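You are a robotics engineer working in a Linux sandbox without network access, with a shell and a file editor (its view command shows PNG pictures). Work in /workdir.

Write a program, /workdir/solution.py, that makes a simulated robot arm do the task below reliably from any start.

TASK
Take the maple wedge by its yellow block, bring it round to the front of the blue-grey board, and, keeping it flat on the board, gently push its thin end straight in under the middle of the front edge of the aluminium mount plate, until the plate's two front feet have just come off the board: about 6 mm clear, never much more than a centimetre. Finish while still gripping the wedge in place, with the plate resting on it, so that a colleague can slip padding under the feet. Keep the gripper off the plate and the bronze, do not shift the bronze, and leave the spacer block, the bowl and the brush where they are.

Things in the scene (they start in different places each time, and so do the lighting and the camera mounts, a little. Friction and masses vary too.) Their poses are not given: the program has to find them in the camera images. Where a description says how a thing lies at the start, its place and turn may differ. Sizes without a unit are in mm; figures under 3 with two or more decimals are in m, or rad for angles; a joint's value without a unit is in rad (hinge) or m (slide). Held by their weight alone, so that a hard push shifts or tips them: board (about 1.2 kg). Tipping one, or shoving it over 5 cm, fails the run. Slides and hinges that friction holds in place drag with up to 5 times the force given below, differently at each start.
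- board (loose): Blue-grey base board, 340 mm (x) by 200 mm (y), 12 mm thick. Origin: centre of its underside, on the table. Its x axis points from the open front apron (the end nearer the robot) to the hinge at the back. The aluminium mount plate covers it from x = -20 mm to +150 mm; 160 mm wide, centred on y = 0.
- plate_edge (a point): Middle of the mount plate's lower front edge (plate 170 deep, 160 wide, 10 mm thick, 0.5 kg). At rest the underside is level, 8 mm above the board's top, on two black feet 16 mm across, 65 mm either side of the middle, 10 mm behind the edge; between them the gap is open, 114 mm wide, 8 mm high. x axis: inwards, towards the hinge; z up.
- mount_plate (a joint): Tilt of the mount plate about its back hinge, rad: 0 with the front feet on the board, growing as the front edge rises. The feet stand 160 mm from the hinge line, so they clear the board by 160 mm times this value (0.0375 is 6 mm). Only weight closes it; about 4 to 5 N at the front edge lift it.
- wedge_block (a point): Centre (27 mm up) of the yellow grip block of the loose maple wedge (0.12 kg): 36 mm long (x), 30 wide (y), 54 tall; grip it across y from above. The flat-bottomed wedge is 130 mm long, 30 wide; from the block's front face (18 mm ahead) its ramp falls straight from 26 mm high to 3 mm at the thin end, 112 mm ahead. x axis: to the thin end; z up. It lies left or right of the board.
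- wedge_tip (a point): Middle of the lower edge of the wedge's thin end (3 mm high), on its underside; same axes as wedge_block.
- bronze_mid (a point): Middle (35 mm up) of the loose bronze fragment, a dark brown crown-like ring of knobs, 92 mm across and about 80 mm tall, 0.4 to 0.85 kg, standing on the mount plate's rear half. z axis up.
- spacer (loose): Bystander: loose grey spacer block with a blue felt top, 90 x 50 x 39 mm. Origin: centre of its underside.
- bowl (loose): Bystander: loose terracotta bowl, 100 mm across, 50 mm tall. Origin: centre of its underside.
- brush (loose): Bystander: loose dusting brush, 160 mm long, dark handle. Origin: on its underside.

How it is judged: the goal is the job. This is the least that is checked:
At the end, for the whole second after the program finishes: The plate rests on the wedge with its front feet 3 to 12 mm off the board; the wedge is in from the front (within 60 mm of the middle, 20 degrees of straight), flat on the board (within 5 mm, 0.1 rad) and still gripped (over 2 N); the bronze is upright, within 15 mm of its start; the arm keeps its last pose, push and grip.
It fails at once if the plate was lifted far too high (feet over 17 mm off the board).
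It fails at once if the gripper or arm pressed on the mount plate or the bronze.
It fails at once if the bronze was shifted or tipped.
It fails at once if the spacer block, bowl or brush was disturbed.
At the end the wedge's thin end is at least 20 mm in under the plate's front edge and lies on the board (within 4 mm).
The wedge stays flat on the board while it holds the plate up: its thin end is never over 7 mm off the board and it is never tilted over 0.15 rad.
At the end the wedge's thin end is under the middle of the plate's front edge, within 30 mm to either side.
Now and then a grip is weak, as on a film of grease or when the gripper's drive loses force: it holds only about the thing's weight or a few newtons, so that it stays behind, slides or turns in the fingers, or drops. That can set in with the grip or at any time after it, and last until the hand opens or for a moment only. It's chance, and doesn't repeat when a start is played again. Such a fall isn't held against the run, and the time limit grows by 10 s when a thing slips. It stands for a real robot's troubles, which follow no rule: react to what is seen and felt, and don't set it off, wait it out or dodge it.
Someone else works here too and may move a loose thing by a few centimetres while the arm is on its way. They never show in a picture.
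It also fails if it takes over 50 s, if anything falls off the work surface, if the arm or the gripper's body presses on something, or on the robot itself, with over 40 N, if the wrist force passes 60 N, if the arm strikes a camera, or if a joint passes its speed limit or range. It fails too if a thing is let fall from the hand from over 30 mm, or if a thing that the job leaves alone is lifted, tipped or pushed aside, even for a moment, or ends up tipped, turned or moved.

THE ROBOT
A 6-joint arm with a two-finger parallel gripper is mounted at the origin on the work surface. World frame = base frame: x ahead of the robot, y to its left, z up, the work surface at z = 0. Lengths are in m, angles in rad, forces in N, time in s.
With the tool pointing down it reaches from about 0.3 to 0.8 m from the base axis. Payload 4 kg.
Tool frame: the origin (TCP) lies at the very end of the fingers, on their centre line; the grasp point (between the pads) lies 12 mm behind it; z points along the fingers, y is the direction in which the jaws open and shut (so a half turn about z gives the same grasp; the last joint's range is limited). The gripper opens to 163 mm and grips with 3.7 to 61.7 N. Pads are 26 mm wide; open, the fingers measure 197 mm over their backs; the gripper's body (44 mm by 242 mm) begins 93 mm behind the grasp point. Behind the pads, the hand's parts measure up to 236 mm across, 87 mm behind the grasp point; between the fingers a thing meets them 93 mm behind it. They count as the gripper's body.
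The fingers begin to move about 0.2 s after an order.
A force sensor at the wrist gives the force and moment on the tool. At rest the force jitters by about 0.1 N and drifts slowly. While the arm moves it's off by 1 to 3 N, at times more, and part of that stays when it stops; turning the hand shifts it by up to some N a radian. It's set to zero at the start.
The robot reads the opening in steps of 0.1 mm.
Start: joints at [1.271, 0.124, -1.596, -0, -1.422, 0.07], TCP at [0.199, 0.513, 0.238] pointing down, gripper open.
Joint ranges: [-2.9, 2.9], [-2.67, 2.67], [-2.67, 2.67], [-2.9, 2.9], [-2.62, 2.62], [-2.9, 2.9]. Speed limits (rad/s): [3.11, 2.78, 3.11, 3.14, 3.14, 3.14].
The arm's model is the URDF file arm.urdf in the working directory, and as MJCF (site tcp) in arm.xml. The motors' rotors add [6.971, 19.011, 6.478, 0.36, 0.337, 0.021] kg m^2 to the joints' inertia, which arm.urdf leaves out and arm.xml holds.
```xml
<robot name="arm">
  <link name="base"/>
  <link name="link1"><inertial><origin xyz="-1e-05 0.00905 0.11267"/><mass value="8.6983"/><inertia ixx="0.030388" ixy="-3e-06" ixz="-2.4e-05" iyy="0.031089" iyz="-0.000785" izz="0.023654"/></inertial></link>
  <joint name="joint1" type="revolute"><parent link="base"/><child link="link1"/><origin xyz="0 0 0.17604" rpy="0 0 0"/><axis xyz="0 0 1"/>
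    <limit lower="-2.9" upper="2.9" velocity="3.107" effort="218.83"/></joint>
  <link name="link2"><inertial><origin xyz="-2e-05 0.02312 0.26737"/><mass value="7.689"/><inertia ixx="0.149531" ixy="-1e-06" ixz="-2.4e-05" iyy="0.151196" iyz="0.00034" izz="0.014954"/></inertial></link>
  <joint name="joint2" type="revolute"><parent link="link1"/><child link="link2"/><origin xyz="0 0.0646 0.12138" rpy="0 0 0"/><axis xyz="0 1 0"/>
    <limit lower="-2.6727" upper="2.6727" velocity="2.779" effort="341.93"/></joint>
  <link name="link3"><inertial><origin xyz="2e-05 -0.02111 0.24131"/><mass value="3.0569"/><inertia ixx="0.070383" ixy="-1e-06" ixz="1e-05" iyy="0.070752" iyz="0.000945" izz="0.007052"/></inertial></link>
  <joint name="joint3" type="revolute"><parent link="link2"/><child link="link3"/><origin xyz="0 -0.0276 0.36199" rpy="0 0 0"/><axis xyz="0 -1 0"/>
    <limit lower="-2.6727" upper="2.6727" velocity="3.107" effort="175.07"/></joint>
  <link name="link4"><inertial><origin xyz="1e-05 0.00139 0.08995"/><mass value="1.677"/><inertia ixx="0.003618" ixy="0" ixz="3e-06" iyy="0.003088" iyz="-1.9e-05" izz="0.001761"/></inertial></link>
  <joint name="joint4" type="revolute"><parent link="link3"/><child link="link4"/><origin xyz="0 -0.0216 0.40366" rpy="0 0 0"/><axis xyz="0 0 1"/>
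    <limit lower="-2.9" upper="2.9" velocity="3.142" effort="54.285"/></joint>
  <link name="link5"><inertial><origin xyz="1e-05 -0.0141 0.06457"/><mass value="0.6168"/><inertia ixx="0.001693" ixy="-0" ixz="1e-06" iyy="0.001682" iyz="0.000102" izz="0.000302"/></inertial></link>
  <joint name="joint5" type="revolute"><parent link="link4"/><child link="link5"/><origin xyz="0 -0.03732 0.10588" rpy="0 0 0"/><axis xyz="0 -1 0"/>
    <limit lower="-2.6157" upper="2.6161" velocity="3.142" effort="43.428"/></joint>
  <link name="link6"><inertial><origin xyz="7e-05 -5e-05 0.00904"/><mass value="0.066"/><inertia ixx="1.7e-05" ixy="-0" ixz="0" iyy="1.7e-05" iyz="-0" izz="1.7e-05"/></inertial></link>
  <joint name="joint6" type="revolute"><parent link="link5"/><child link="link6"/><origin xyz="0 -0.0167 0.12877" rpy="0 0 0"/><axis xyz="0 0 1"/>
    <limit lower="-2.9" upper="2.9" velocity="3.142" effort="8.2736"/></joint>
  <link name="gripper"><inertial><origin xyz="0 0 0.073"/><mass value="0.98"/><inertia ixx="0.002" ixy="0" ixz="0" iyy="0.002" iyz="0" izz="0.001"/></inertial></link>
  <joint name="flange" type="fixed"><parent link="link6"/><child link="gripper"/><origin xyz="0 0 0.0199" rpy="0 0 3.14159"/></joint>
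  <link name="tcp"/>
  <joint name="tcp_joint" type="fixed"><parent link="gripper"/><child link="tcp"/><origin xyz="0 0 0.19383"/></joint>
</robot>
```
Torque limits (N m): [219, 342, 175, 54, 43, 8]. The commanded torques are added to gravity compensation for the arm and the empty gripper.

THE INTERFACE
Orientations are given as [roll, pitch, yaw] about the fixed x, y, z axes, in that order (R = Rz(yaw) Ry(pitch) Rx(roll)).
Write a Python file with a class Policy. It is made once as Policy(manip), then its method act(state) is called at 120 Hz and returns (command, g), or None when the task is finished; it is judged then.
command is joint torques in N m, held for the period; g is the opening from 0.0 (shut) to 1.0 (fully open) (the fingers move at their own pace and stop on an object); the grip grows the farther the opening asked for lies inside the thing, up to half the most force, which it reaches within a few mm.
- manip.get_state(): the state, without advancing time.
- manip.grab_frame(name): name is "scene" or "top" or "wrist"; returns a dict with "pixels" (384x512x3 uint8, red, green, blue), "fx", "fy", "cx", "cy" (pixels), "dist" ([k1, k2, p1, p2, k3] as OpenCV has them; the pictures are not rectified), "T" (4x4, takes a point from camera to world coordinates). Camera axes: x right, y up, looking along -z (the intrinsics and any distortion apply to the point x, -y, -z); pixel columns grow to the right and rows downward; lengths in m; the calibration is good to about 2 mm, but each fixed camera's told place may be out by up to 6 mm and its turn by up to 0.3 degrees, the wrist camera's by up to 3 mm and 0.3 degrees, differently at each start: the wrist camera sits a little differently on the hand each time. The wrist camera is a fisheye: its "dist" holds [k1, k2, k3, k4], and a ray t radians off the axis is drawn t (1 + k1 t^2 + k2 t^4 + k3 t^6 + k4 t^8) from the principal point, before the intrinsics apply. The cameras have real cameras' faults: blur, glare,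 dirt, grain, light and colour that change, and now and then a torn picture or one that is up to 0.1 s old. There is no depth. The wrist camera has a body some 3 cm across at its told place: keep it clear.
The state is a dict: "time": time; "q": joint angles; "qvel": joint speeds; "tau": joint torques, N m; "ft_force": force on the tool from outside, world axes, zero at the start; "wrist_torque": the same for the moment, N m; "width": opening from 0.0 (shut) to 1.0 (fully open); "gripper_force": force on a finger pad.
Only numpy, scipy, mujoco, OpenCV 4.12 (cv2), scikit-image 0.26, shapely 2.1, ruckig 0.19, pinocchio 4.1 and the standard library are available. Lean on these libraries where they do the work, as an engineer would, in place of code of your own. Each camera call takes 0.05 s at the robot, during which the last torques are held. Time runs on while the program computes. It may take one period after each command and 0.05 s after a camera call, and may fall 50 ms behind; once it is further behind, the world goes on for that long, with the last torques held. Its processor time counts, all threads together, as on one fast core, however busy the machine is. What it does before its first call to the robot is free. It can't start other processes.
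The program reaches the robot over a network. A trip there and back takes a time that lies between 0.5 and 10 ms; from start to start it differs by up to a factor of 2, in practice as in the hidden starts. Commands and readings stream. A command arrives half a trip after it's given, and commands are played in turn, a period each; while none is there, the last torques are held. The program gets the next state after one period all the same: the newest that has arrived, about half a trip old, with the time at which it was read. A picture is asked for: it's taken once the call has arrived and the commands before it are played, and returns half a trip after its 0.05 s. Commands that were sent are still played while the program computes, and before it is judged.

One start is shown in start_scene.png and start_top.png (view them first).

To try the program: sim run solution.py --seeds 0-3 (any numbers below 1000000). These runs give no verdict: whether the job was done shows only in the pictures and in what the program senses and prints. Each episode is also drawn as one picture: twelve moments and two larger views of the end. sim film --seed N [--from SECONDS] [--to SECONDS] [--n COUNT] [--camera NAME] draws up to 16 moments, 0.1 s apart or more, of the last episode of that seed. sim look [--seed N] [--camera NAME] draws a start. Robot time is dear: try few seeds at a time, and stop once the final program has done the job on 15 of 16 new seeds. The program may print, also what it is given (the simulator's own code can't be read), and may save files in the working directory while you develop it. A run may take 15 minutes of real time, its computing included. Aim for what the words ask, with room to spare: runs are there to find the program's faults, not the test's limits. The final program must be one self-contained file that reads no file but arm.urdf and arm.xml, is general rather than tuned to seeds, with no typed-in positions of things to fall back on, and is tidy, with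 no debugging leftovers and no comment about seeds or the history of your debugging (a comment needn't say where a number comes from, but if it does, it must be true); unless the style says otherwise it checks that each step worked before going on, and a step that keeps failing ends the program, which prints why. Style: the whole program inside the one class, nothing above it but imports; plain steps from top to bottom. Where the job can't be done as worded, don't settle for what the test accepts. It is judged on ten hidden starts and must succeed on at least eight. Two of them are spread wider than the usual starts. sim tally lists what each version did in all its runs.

View /workdir/start_scene.png

View /workdir/start_top.png

```bash
cd /workdir; ls -la; cat arm.xml; sim --help; sim run --help; sim look --help; sim film --help; nproc
```

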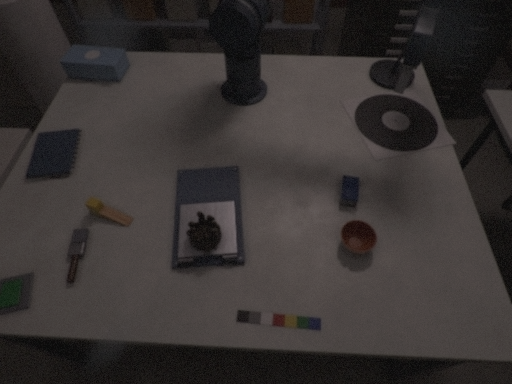

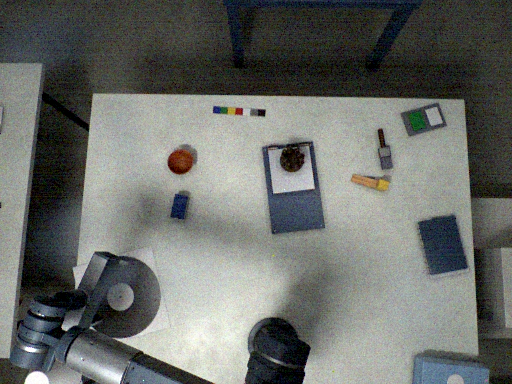

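```text
total 684
drwxr-xr-x  3 agent agent   4096 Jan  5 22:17 .
drwxr-xr-x 23 root  root    4096 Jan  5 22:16 ..
-rw-r--r--  1 agent agent   3061 Jan  1  1970 arm.urdf
-rw-r--r--  1 agent agent   2092 Jan  1  1970 arm.xml
drwxr-xr-x  2 agent agent   4096 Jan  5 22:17 pics
-rw-r--r--  1 agent agent 269841 Jan  1  1970 start_scene.png
-rw-r--r--  1 agent agent 407137 Jan  1  1970 start_top.png
<mujoco model="arm">
  <compiler angle="radian" eulerseq="XYZ"/>
  <worldbody>
    <body name="link1" pos="0 0 0.17604" euler="0 0 0">
      <joint name="joint1" axis="0 0 1" range="-2.9 2.9" armature="6.97"/>
      <inertial pos="-1e-05 0.00905 0.11267" mass="8.6983" fullinertia="0.030388 0.031089 0.023654 -3e-06 -2.4e-05 -0.000785"/>
      <body name="link2" pos="0 0.0646 0.12138" euler="0 0 0">
        <joint name="joint2" axis="0 1 0" range="-2.6727 2.6727" armature="19"/>
        <inertial pos="-2e-05 0.02312 0.26737" mass="7.689" fullinertia="0.149531 0.151196 0.014954 -1e-06 -2.4e-05 0.00034"/>
        <body name="link3" pos="0 -0.0276 0.36199" euler="0 0 0">
          <joint name="joint3" axis="0 -1 0" range="-2.6727 2.6727" armature="6.48"/>
          <inertial pos="2e-05 -0.02111 0.24131" mass="3.0569" fullinertia="0.070383 0.070752 0.007052 -1e-06 1e-05 0.000945"/>
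          <body name="link4" pos="0 -0.0216 0.40366" euler="0 0 0">
            <joint name="joint4" axis="0 0 1" range="-2.9 2.9" armature="0.36"/>
            <inertial pos="1e-05 0.00139 0.08995" mass="1.677" fullinertia="0.003618 0.003088 0.001761 0 3e-06 -1.9e-05"/>
            <body name="link5" pos="0 -0.03732 0.10588" euler="0 0 0">
              <joint name="joint5" axis="0 -1 0" range="-2.6157 2.6161" armature="0.337"/>
              <inertial pos="1e-05 -0.0141 0.06457" mass="0.6168" fullinertia="0.001693 0.001682 0.000302 -0 1e-06 0.000102"/>
              <body name="link6" pos="0 -0.0167 0.12877" euler="0 0 0">
                <joint name="joint6" axis="0 0 1" range="-2.9 2.9" armature="0.021"/>
                <inertial pos="7e-05 -5e-05 0.00904" mass="0.066" fullinertia="1.7e-05 1.7e-05 1.7e-05 -0 0 -0"/>
                <body name="gripper" pos="0 0 0.0199" euler="0 0 3.14159">
                  <inertial pos="0 0 0.073" mass="0.98" diaginertia="0.002 0.002 0.001"/>
                  <site name="tcp" pos="0 0 0.19383"/>
                </body>
              </body>
            </body>
          </body>
        </body>
      </body>
    </body>
  </worldbody>
</mujoco>usage: sim [-h] {run,look,film,tally} ...

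positional arguments:
  {run,look,film,tally}

options:
  -h, --help            show this help message and exit
usage: sim run [-h] [--seeds SEEDS] [--film] program

positional arguments:
  program

options:
  -h, --help     show this help message and exit
  --seeds SEEDS
  --film
usage: sim look [-h] [--seed SEED] [--camera CAMERA]

options:
  -h, --help       show this help message and exit
  --seed SEED
  --camera CAMERA
usage: sim film [-h] [--seed SEED] [--from START] [--to STOP] [--n N]
                [--camera CAMERA]

options:
  -h, --help       show this help message and exit
  --seed SEED
  --from START
  --to STOP
  --n N
  --camera CAMERA
4
```

```bash
cd /workdir; for s in 1 2 3 4 5 6 7 8 9 10 11 12; do sim look --seed $s --camera top; done; sim look --seed 1 --camera wrist; sim look --seed 1; ls pics; sim tally; python -c "import cv2,mujoco,ruckig;print(mujoco.__version__)"; python -c "import matplotlib"
```

```text
picture: /workdir/pics/look_1.png
picture: /workdir/pics/look_2.png
picture: /workdir/pics/look_3.png
picture: /workdir/pics/look_4.png
picture: /workdir/pics/look_5.png
picture: /workdir/pics/look_6.png
picture: /workdir/pics/look_7.png
picture: /workdir/pics/look_8.png
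picture: /workdir/pics/look_9.png
picture: /workdir/pics/look_10.png
picture: /workdir/pics/look_11.png
picture: /workdir/pics/look_12.png
picture: /workdir/pics/look_13.png
picture: /workdir/pics/look_14.png
look_1.png
look_10.png
look_11.png
look_12.png
look_13.png
look_14.png
look_2.png
look_3.png
look_4.png
look_5.png
look_6.png
look_7.png
look_8.png
look_9.png
no runs yet
3.10.0
Traceback (most recent call last):
  File "<string>", line 1, in <module>
    import matplotlib
ModuleNotFoundError: No module named 'matplotlib'
```

```bash
cd /workdir; python -c "
import cv2,numpy as np
I=[cv2.imread(f'pics/look_{i}.png') for i in range(1,15)]
print([i.shape for i in I])
cv2.imwrite('m.png',np.vstack([np.hstack(I[k:k+3]) for k in range(0,12,3)]))"
```

View /workdir/m.png

View /workdir/pics/look_13.png

```text
[(384, 512, 3), (384, 512, 3), (384, 512, 3), (384, 512, 3), (384, 512, 3), (384, 512, 3), (384, 512, 3), (384, 512, 3), (384, 512, 3), (384, 512, 3), (384, 512, 3), (384, 512, 3), (384, 512, 3), (384, 512, 3)]
```

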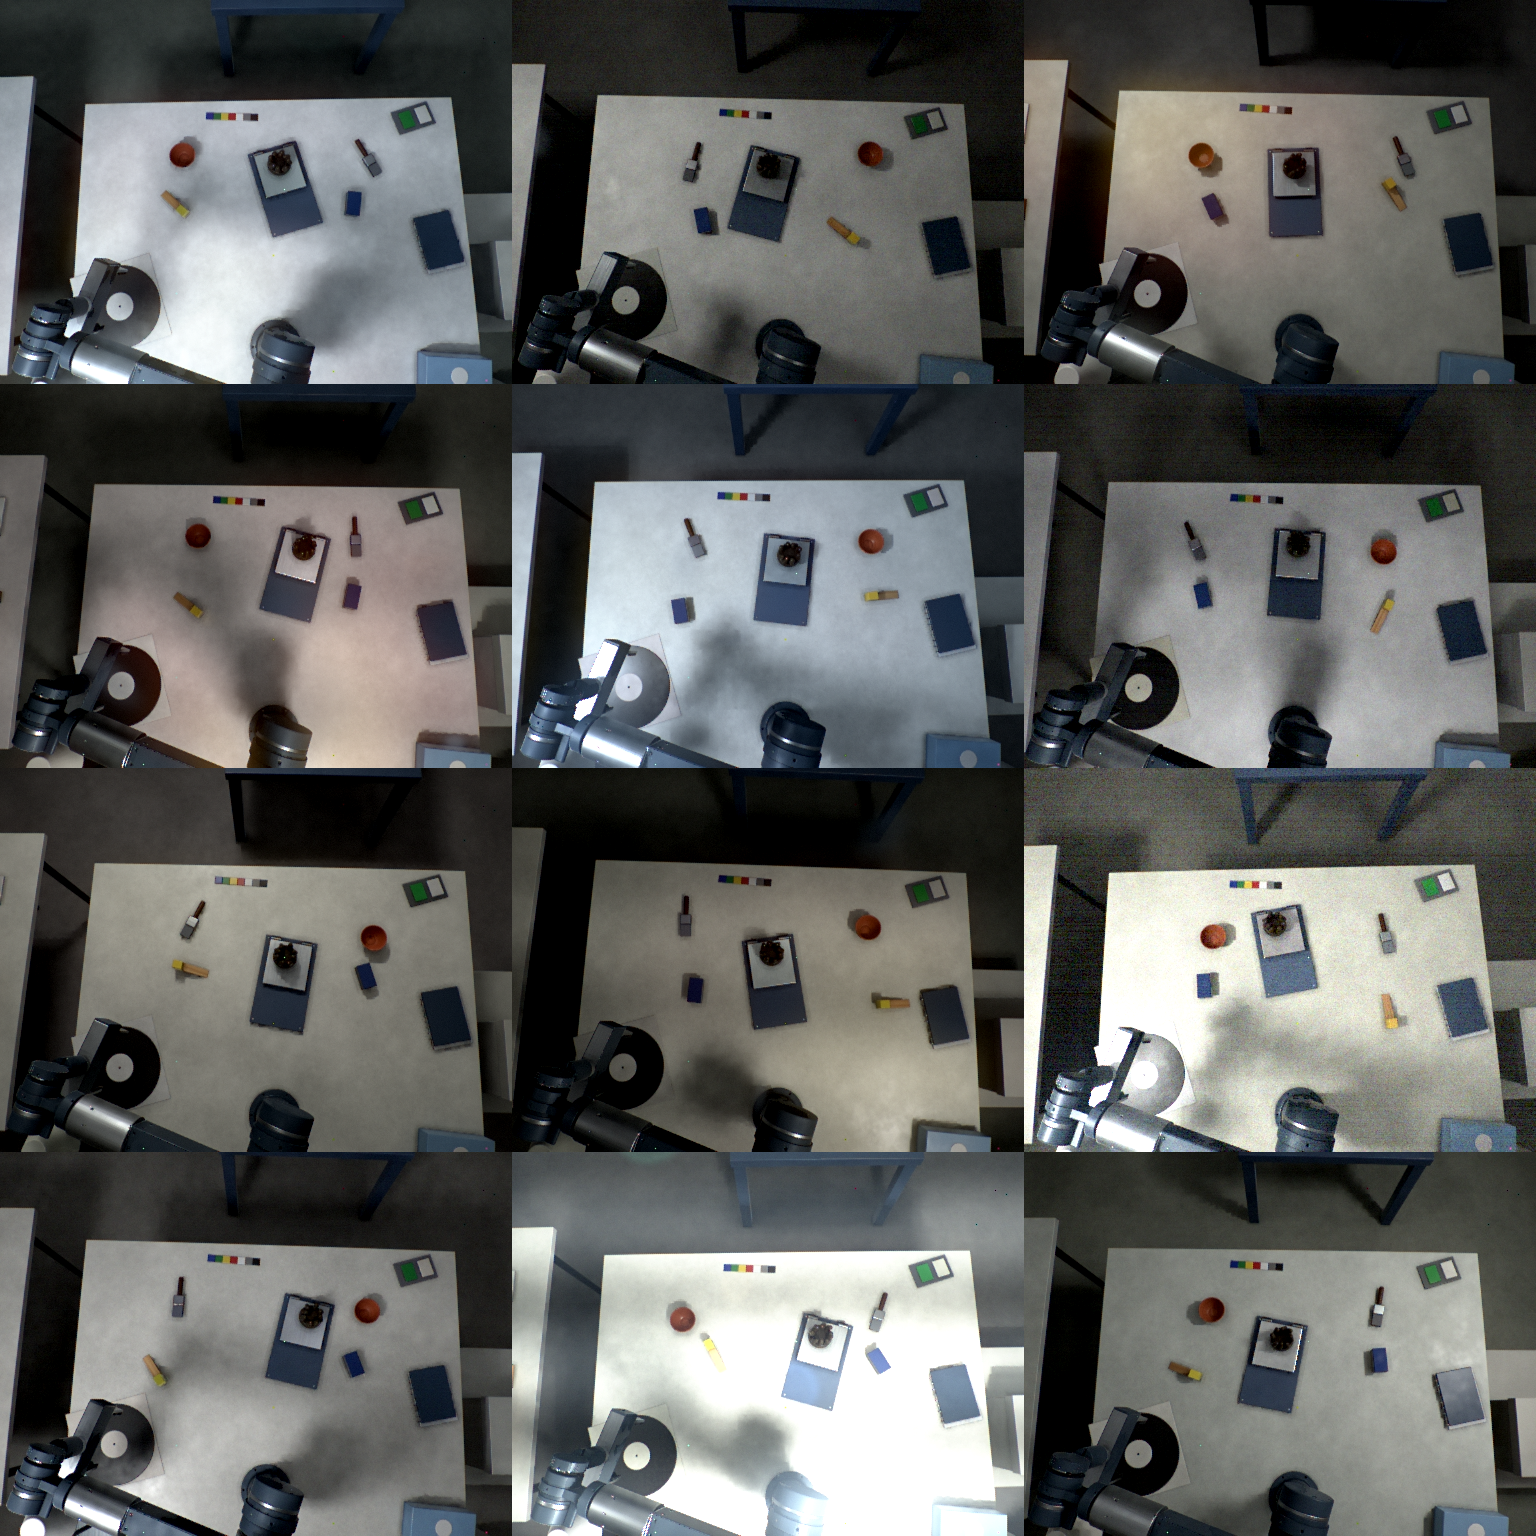

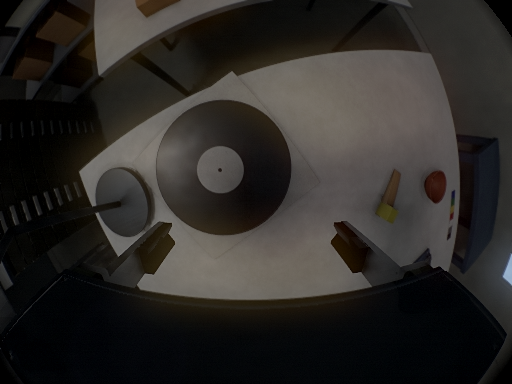

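```bash
cd /workdir; mkdir -p d; cat > probe.py <<'E'
import numpy as np, mujoco, pickle, time
class Policy:
    def __init__(s, manip):
        s.manip=manip; s.m=mujoco.MjModel.from_xml_path('arm.xml'); s.m.opt.gravity[:]=0; s.d=mujoco.MjData(s.m)
        s.g=s.run(); s.I=np.zeros(6); s.log=[]
    def act(s,st):
        s.st=st
        return next(s.g,None)
    def servo(s,q,v,a,g):
        st=s.st; s.d.qpos[:]=st['q']; s.d.qvel[:]=v
        e=q-st['q']; w=22
        s.d.qacc[:]=a+w*w*e+1.6*w*(v-st['qvel'])
        mujoco.mj_inverse(s.m,s.d); t=s.d.qfrc_inverse.copy()
        s.log.append(np.r_[st['time'],e,st['qvel'],t,st['ft_force'],st['width'],st['gripper_force'],v,a,st['tau']])
        return t,g
    def run(s):
        F={n:[s.manip.grab_frame(n) for _ in range(3)] for n in('top','scene','wrist')}
        for n in F: print(n,{k:np.round(v,4) for k,v in F[n][0].items() if k!='pixels'})
        q0=np.array(s.st['q']); print(s.st)
        s.d.qpos[:]=q0; mujoco.mj_forward(s.m,s.d); T=np.eye(4);T[:3,:3]=s.d.site_xmat[0].reshape(3,3);T[:3,3]=s.d.site_xpos[0]
        print(T.round(4)); print((np.linalg.inv(T)@F['wrist'][0]['T']).round(4))
        z=np.zeros(6)
        q1=np.array([0.05,-0.1,-2.05,0,-1.19,0.5]); N=240
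        for i in range(N+1):
            u=i/N; D=N/120
            yield s.servo(q0+(q1-q0)*(10*u**3-15*u**4+6*u**5),(q1-q0)*(30*u*u-60*u**3+30*u**4)/D,(q1-q0)*(60*u-180*u*u+120*u**3)/D/D,1)
        for i in range(180): yield s.servo(q1,z,z,0.0)
        F['w2']=[s.manip.grab_frame('wrist') for _ in range(3)]
        for i in range(30): yield s.servo(q1,z,z,0.0)
        pickle.dump((F,np.array(s.log)),open('d/probe.pkl','wb'))
E
sim run probe.py --seeds 0; python -c "
import pickle,numpy as np,cv2
np.set_printoptions(precision=3,suppress=True,linewidth=220)
F,L=pickle.load(open('d/probe.pkl','rb'))
for r in L[::12]: print(r[0].round(2),r[1:7]*1000,r[13:19],r[19:24])
print(L[-60:-40,7:13])
cv2.imwrite('m.png',cv2.resize(F['w2'][0]['pixels'][...,::-1],None,fx=2,fy=2))"
```

View /workdir/m.png

```text
seed 0: ran (5.75 s)
  peaks (forces smoothed over 0.04 s; joint_speed as a share of its limit): {'wrist_N': 1.02, 'joint_speed': 0.37}
  printed:
    top {'fx': np.float64(370.4907), 'fy': np.float64(370.3307), 'cx': np.float64(255.6653), 'cy': np.float64(195.948), 'dist': array([-0.0074, -0.0532, -0.0006,  0.    ,  0.0362]), 'T': array([[-7.3000e-03,  9.8570e-01, -1.6830e-01,  3.1320e-01],
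           [-1.0000e+00, -7.0000e-03,  2.4000e-03,  5.8000e-02],
           [ 1.2000e-03,  1.6840e-01,  9.8570e-01,  1.3883e+00],
           [ 0.0000e+00,  0.0000e+00,  0.0000e+00,  1.0000e+00]])}
    scene {'fx': np.float64(343.84), 'fy': np.float64(343.68), 'cx': np.float64(256.3), 'cy': np.float64(191.82), 'dist': array([-0.028 ,  0.0185,  0.    ,  0.    ,  0.    ]), 'T': array([[-0.1132, -0.812 ,  0.5725,  1.1131],
           [ 0.9936, -0.0961,  0.0602,  0.1323],
           [ 0.0061,  0.5756,  0.8177,  0.9025],
           [ 0.    ,  0.    ,  0.    ,  1.    ]])}
    wrist {'fx': np.float64(196.928), 'fy': np.float64(196.9472), 'cx': np.float64(250.2392), 'cy': np.float64(201.9608), 'dist': array([-0.0232,  0.0018, -0.0002, -0.0006]), 'T': array([[ 0.9323,  0.3478,  0.0992,  0.2239],
           [-0.3616,  0.8951,  0.2609,  0.5904],
           [ 0.002 , -0.2791,  0.9603,  0.4116],
           [ 0.    ,  0.    ,  0.    ,  1.    ]])}
    {'time': 0.0, 'q': array([ 1.27129645e+00,  1.24345811e-01, -1.59703854e+00,  4.93231902e-05,
           -1.42179952e+00,  7.02901792e-02]), 'qvel': array([ 1.03113627e-03, -5.96160544e-04, -2.08201489e-03, -8.62363240e-04,
           -1.71709969e-03, -6.78336658e-05]), 'tau': array([ 3.13043181e-02, -2.86892743e+01,  2.34977093e+01, -8.75888563e-01,
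           -1.08279350e-02,  1.54641292e-02]), 'ft_force': array([0., 0., 0.]), 'wrist_torque': array([-3.50165655e-05, -4.92694264e-04,  2.98035884e-04]), 'gripper_force': 0.0, 'width': 1.0002326720548618}
    [[ 3.614e-01  9.324e-01 -5.000e-04  1.986e-01]
     [ 9.324e-01 -3.614e-01 -1.500e-03  5.123e-01]
     [-1.600e-03  1.000e-04 -1.000e+00  2.377e-01]
     [ 0.000e+00  0.000e+00  0.000e+00  1.000e+00]]
    [[-2.000e-04  9.607e-01  2.776e-01  8.170e-02]
     [ 1.000e+00  7.000e-04 -1.800e-03 -4.700e-03]
     [-1.900e-03  2.776e-01 -9.607e-01 -1.741e-01]
     [ 0.000e+00  0.000e+00  0.000e+00  1.000e+00]]
seed 0 drawn, picture: /workdir/pics/film_1_0.png
1 run
0.0 [0. 0. 0. 0. 0. 0.] [-0.302  0.382  0.542  0.005  0.029  0.   ] [0. 0. 0. 1. 0.]
0.61 [-1.219 -0.262 -0.517 -0.001  0.273  0.484] [-17.519  -8.885  -7.489  -0.282   0.107   0.025] [-0.508  0.305  0.287  1.     0.   ]
0.71 [-2.283 -1.017 -2.    -0.005  1.974  3.673] [-21.167 -15.086 -11.776  -0.305   0.687   0.093] [-1.447  0.364  0.435  1.     0.   ]
0.81 [-2.519 -1.133 -2.215 -0.009  5.944 11.428] [-25.085 -14.983 -12.057  -0.408   1.59    0.218] [-1.651  0.2    0.048  1.     0.   ]
0.91 [-2.733 -1.145 -2.312 -0.014  7.391 23.074] [-26.756 -16.347 -12.244  -0.397   1.393   0.325] [-0.915  0.186 -0.774  1.     0.   ]
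1.01 [-3.009 -1.164 -2.335 -0.009  7.642 27.011] [-26.695 -16.315 -12.973  -0.412   1.321   0.326] [ 0.002  1.27  -0.413  1.     0.   ]
1.11 [-3.414 -1.195 -2.381 -0.013  7.724 28.339] [-26.927 -16.13  -12.385  -0.376   1.329   0.333] [-0.126  1.472 -0.202  1.     0.   ]
1.21 [-3.713 -1.199 -2.501 -0.013  7.839 29.216] [-25.284 -15.678 -11.892  -0.313   1.3     0.34 ] [ 1.22   2.19  -0.359  1.     0.   ]
1.31 [-3.956 -1.216 -2.5   -0.021  7.967 29.925] [-22.984 -13.268 -12.148  -0.269   1.273   0.344] [-1.623  1.377 -0.678  1.     0.   ]
1.41 [-4.159 -1.265 -2.555 -0.014  8.061 30.386] [-20.171 -12.887 -10.502  -0.226   1.274   0.343] [ 0.592  1.705 -0.904  1.     0.   ]
1.51 [-4.276 -1.268 -2.579 -0.018  8.098 30.567] [-16.993 -13.075  -8.919  -0.149   1.248   0.341] [ 2.213  0.515 -0.759  1.     0.   ]
1.61 [-4.31  -1.231 -2.561 -0.014  8.104 30.502] [-12.702  -9.8    -7.651  -0.101   1.258   0.334] [1.318 1.423 1.048 1.    0.   ]
1.71 [-4.26  -1.28  -2.559 -0.02   8.089 30.195] [-8.667 -9.59  -6.679 -0.049  1.233  0.323] [ 2.085 -0.289 -0.419  1.     0.   ]
1.81 [-4.174 -1.201 -2.507 -0.025  8.026 29.57 ] [-5.677 -7.947 -5.248 -0.005  1.218  0.311] [ 0.64  -0.443 -1.179  1.     0.   ]
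1.91 [-3.974 -1.169 -2.399 -0.027  7.97  28.784] [-2.657 -6.222 -4.18   0.001  1.278  0.296] [ 1.392 -1.93  -0.116  1.     0.   ]
2.01 [-3.696 -1.193 -2.359 -0.028  7.825 27.913] [-0.083 -5.511 -3.227 -0.005  1.274  0.285] [ 1.235 -2.026 -0.086  1.     0.   ]
2.11 [-3.391 -1.172 -2.296 -0.032  7.715 26.862] [ 1.863 -4.648 -2.835  0.029  1.252  0.27 ] [ 0.414 -1.381 -0.099  1.     0.   ]
2.21 [-3.087 -1.119 -2.215 -0.04   7.589 25.879] [ 1.914 -5.592 -3.375  0.036  1.252  0.258] [-0.99  -1.529 -0.109  1.     0.   ]
2.31 [-2.764 -1.101 -2.159 -0.036  7.469 24.995] [ 0.66  -6.519 -3.657 -0.014  1.256  0.252] [ 0.297 -0.83   0.259  1.     0.   ]
2.41 [-2.507 -1.106 -2.164 -0.037  7.426 24.314] [-2.665 -5.922 -5.289 -0.039  1.216  0.249] [ 0.652 -1.172 -0.505  1.     0.   ]
2.51 [-2.413 -1.098 -2.142 -0.046  7.355 24.015] [-8.732 -9.572 -7.167 -0.09   1.295  0.257] [ 0.308 -0.781 -0.328  1.     0.   ]
2.61 [-2.212 -1.096 -2.064 -0.042  7.305 23.893] [-8.374 -9.702 -6.674 -0.112  1.283  0.255] [ 0.712 -0.845 -0.361  1.     0.   ]
2.71 [-2.217 -1.032 -2.042 -0.044  7.297 23.895] [-8.288 -7.946 -6.643 -0.121  1.284  0.255] [ 0.477 -0.786 -0.124  1.     0.   ]
2.81 [-2.213 -1.009 -2.011 -0.044  7.301 23.898] [-7.85  -8.637 -6.914 -0.114  1.276  0.255] [ 0.596 -0.703 -0.137  0.943  0.   ]
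2.91 [-2.214 -1.017 -2.012 -0.041  7.301 23.893] [-8.409 -9.261 -6.855 -0.127  1.26   0.256] [ 0.553 -1.04  -0.171  0.83   0.   ]
3.01 [-2.213 -1.007 -2.014 -0.049  7.3   23.893] [-8.933 -8.968 -6.602 -0.111  1.254  0.256] [ 0.657 -0.808 -0.026  0.71   0.   ]
3.11 [-2.21  -1.012 -2.011 -0.045  7.302 23.898] [-7.921 -9.934 -6.634 -0.142  1.321  0.255] [ 0.69  -0.52  -0.177  0.59   0.   ]
3.21 [-2.212 -0.999 -2.007 -0.039  7.301 23.897] [-8.613 -8.18  -6.57  -0.109  1.323  0.255] [ 0.541 -0.785 -0.479  0.469  0.   ]
3.31 [-2.212 -1.007 -2.01  -0.043  7.3   23.889] [-8.509 -9.353 -7.172 -0.106  1.266  0.256] [ 0.599 -0.78  -0.473  0.349  0.   ]
3.41 [-2.209 -1.013 -2.019 -0.038  7.297 23.898] [-8.229 -9.194 -6.734 -0.12   1.253  0.256] [ 0.426 -0.971 -0.374  0.228  0.   ]
3.51 [-2.211 -1.007 -2.012 -0.047  7.306 23.893] [-8.766 -8.732 -6.654 -0.122  1.288  0.256] [ 0.638 -0.802 -0.445  0.108  0.   ]
3.61 [-2.209 -1.002 -2.015 -0.051  7.305 23.896] [-8.302 -8.888 -6.572 -0.092  1.266  0.257] [ 0.428 -0.751 -0.333  0.016  0.   ]
3.71 [-2.213 -1.01  -2.008 -0.045  7.297 23.894] [-8.104 -9.787 -7.026 -0.087  1.274  0.256] [ 0.542 -0.813 -0.508  0.003  0.   ]
3.81 [-2.21  -1.005 -2.017 -0.045  7.301 23.893] [ -8.29  -10.309  -6.598  -0.116   1.272   0.256] [ 0.41  -0.854 -0.61   0.003  0.   ]
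3.91 [-2.216 -1.01  -2.01  -0.043  7.305 23.897] [-8.834 -8.646 -6.454 -0.102  1.277  0.255] [ 0.693 -0.607 -0.439  0.003  0.   ]
4.01 [-2.214 -1.01  -2.017 -0.043  7.309 23.893] [-8.464 -8.609 -7.    -0.101  1.276  0.255] [ 0.734 -0.625 -0.341  0.003  0.   ]
4.28 [-2.213 -1.005 -2.011 -0.045  7.306 23.892] [-8.7   -9.792 -6.91  -0.114  1.301  0.256] [ 0.61  -0.818 -0.53   0.003  0.   ]
4.38 [-2.216 -1.005 -2.008 -0.05   7.303 23.891] [-8.434 -9.266 -6.409 -0.115  1.278  0.254] [ 0.7   -0.972 -0.29   0.003  0.   ]
[[-0.    -0.001 -0.     0.001 -0.001  0.001]
 [-0.002 -0.001  0.001  0.001  0.001  0.   ]
 [ 0.002  0.001 -0.     0.    -0.     0.   ]
 [ 0.     0.001 -0.     0.001  0.001  0.   ]
 [ 0.     0.001 -0.001 -0.     0.    -0.   ]
 [-0.     0.001 -0.001  0.001  0.001  0.   ]
 [ 0.    -0.001 -0.    -0.001  0.    -0.   ]
 [ 0.     0.001  0.001 -0.    -0.    -0.001]
 [-0.001  0.001 -0.     0.    -0.003  0.001]
 [ 0.001 -0.     0.001 -0.001 -0.    -0.002]
 [-0.001  0.     0.002 -0.001  0.001 -0.001]
 [-0.001 -0.001  0.002  0.001 -0.001 -0.   ]
 [ 0.    -0.001  0.001 -0.    -0.    -0.001]
 [-0.001  0.001 -0.002 -0.002 -0.    -0.001]
 [ 0.001  0.     0.001  0.001 -0.002 -0.001]
 [-0.001 -0.002 -0.001  0.    -0.001 -0.001]
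 [ 0.     0.001 -0.001 -0.001  0.    -0.   ]
 [ 0.002 -0.001 -0.001 -0.001  0.     0.001]
 [ 0.     0.002 -0.002  0.001 -0.001  0.002]
 [ 0.001  0.001  0.001  0.    -0.001 -0.   ]]
```

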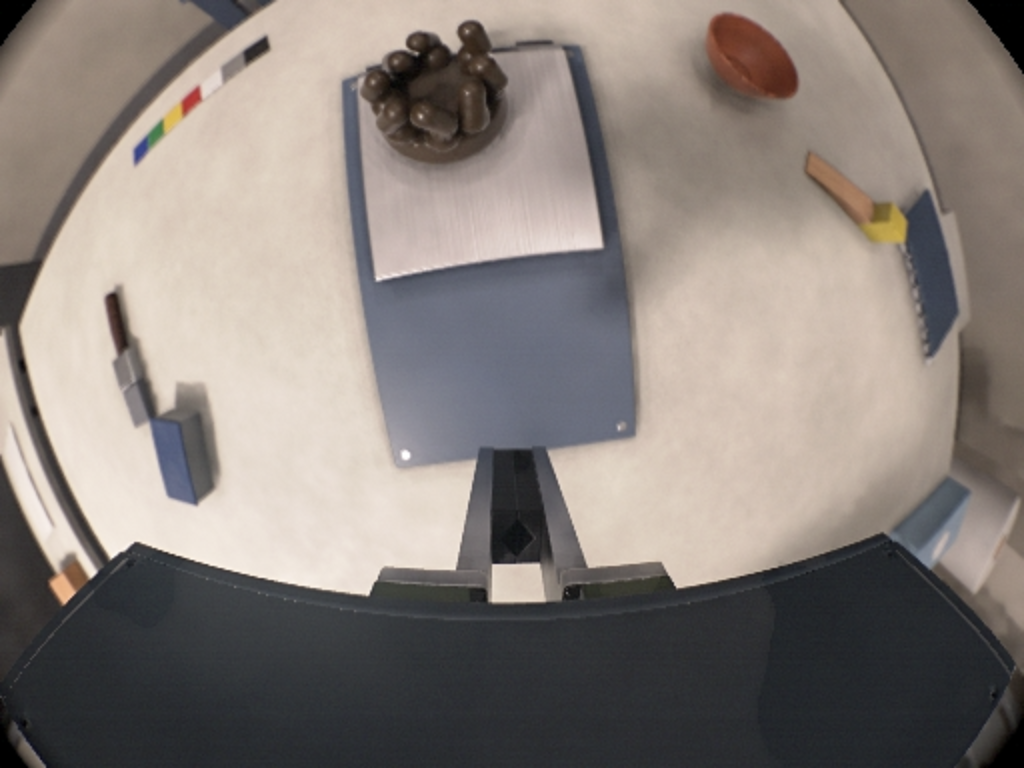

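```bash
cd /workdir; time (for s in $(seq 1 48); do for c in top scene; do p=$(sim look --seed $s --camera $c | awk '{print $2}'); cp $p d/${c}_$s.png; done; done); python -c "
import cv2,numpy as np
I=[cv2.imread(f'd/top_{i}.png')[90:280,130:430] for i in range(13,49)]
cv2.imwrite('m.png',np.vstack([np.hstack(I[k:k+6]) for k in range(0,36,6)]))
I=[cv2.imread(f'd/scene_{i}.png')[130:330,60:420] for i in range(1,31)]
cv2.imwrite('m2.png',np.vstack([np.hstack(I[k:k+5]) for k in range(0,30,5)]))"
```

View /workdir/m.png

View /workdir/m2.png

```text

real	2m4.373s
user	0m3.915s
sys	0m1.024s
```

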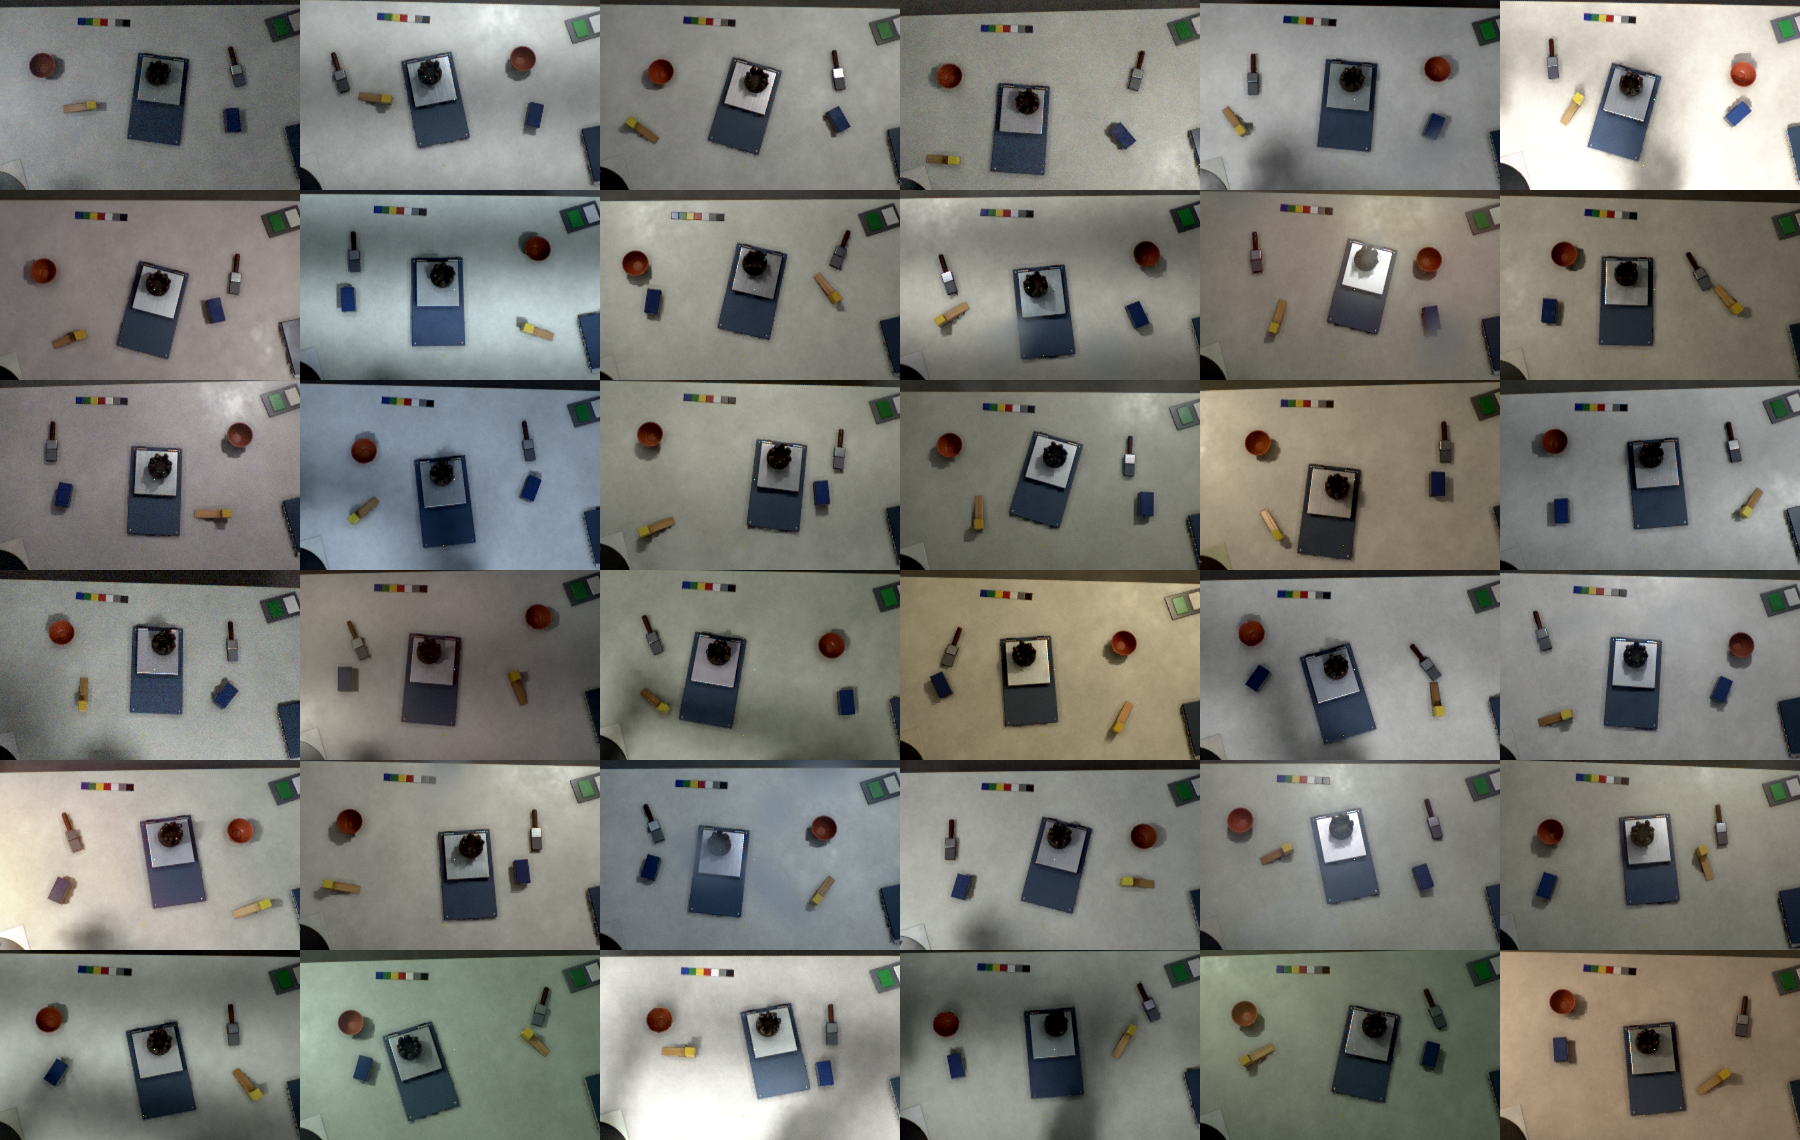

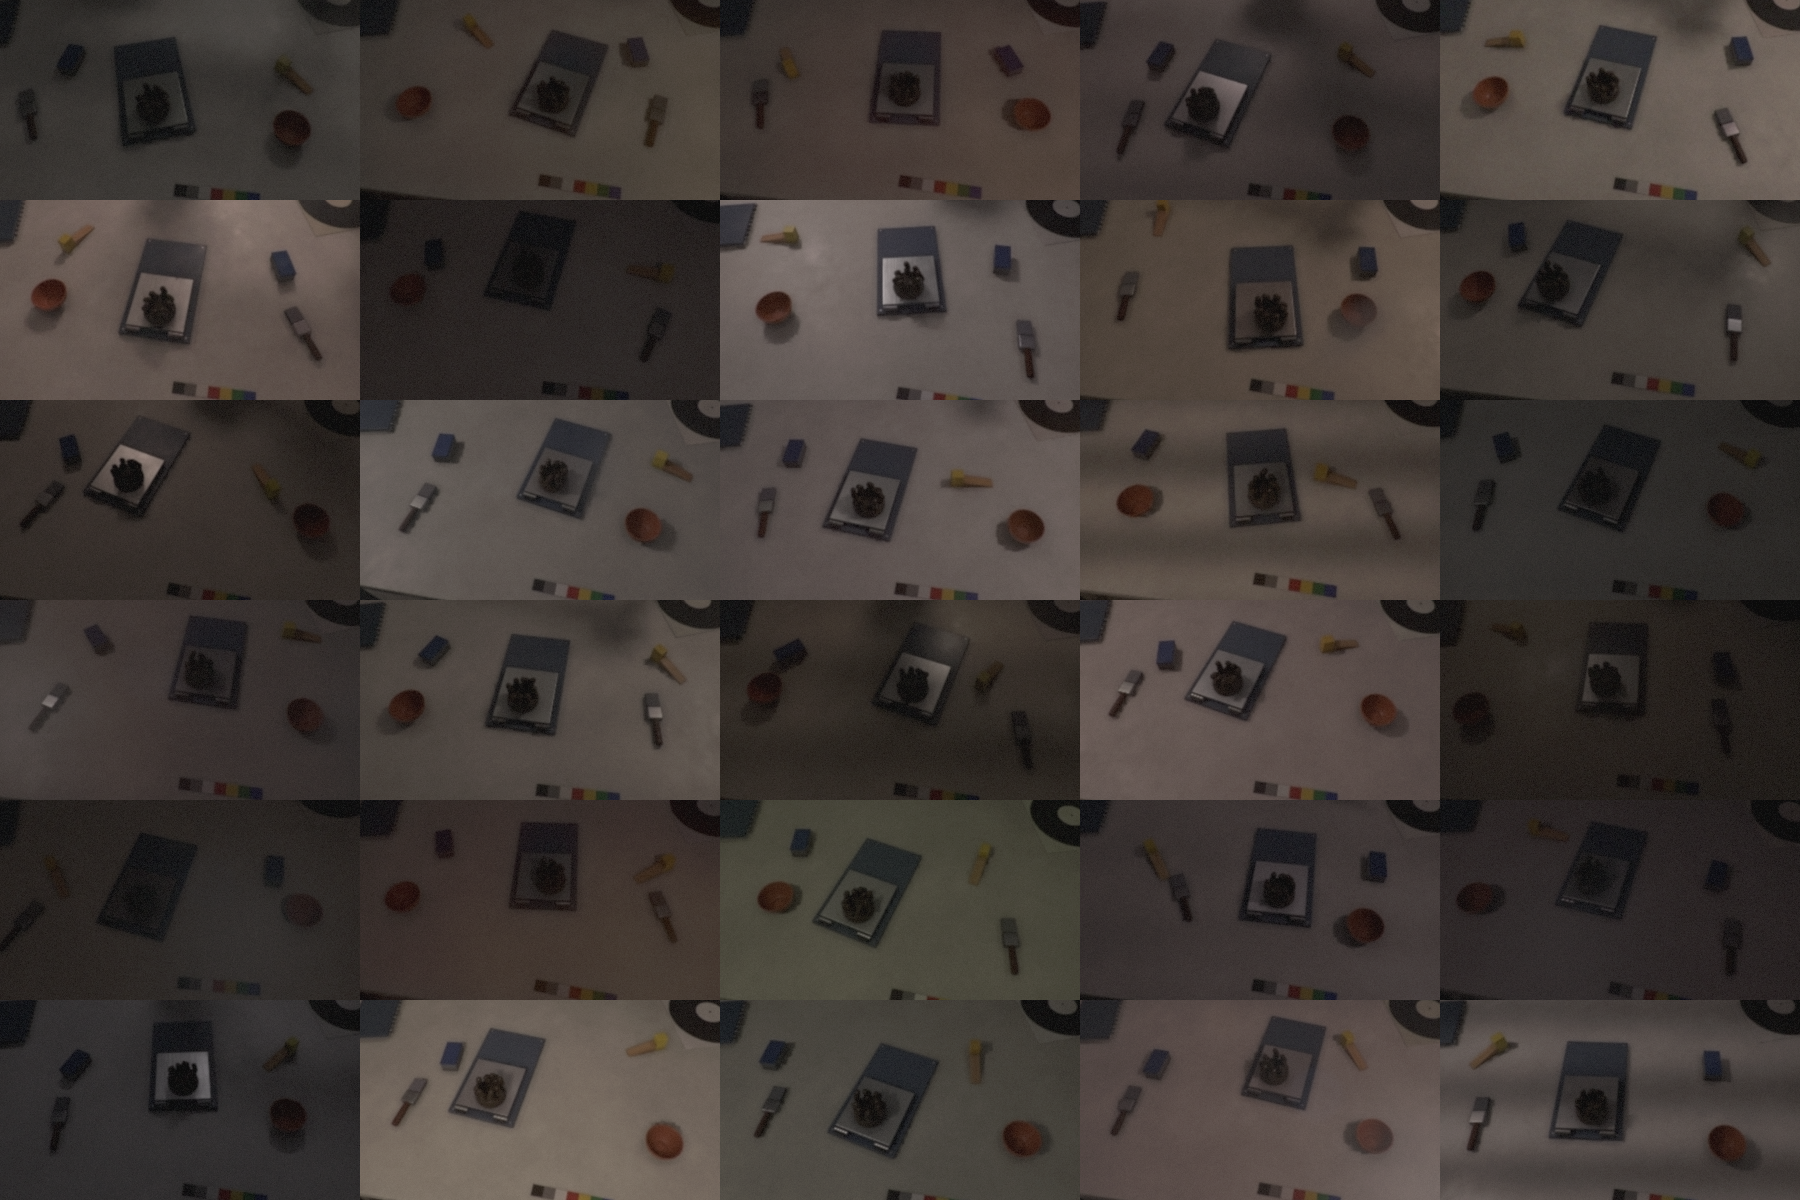

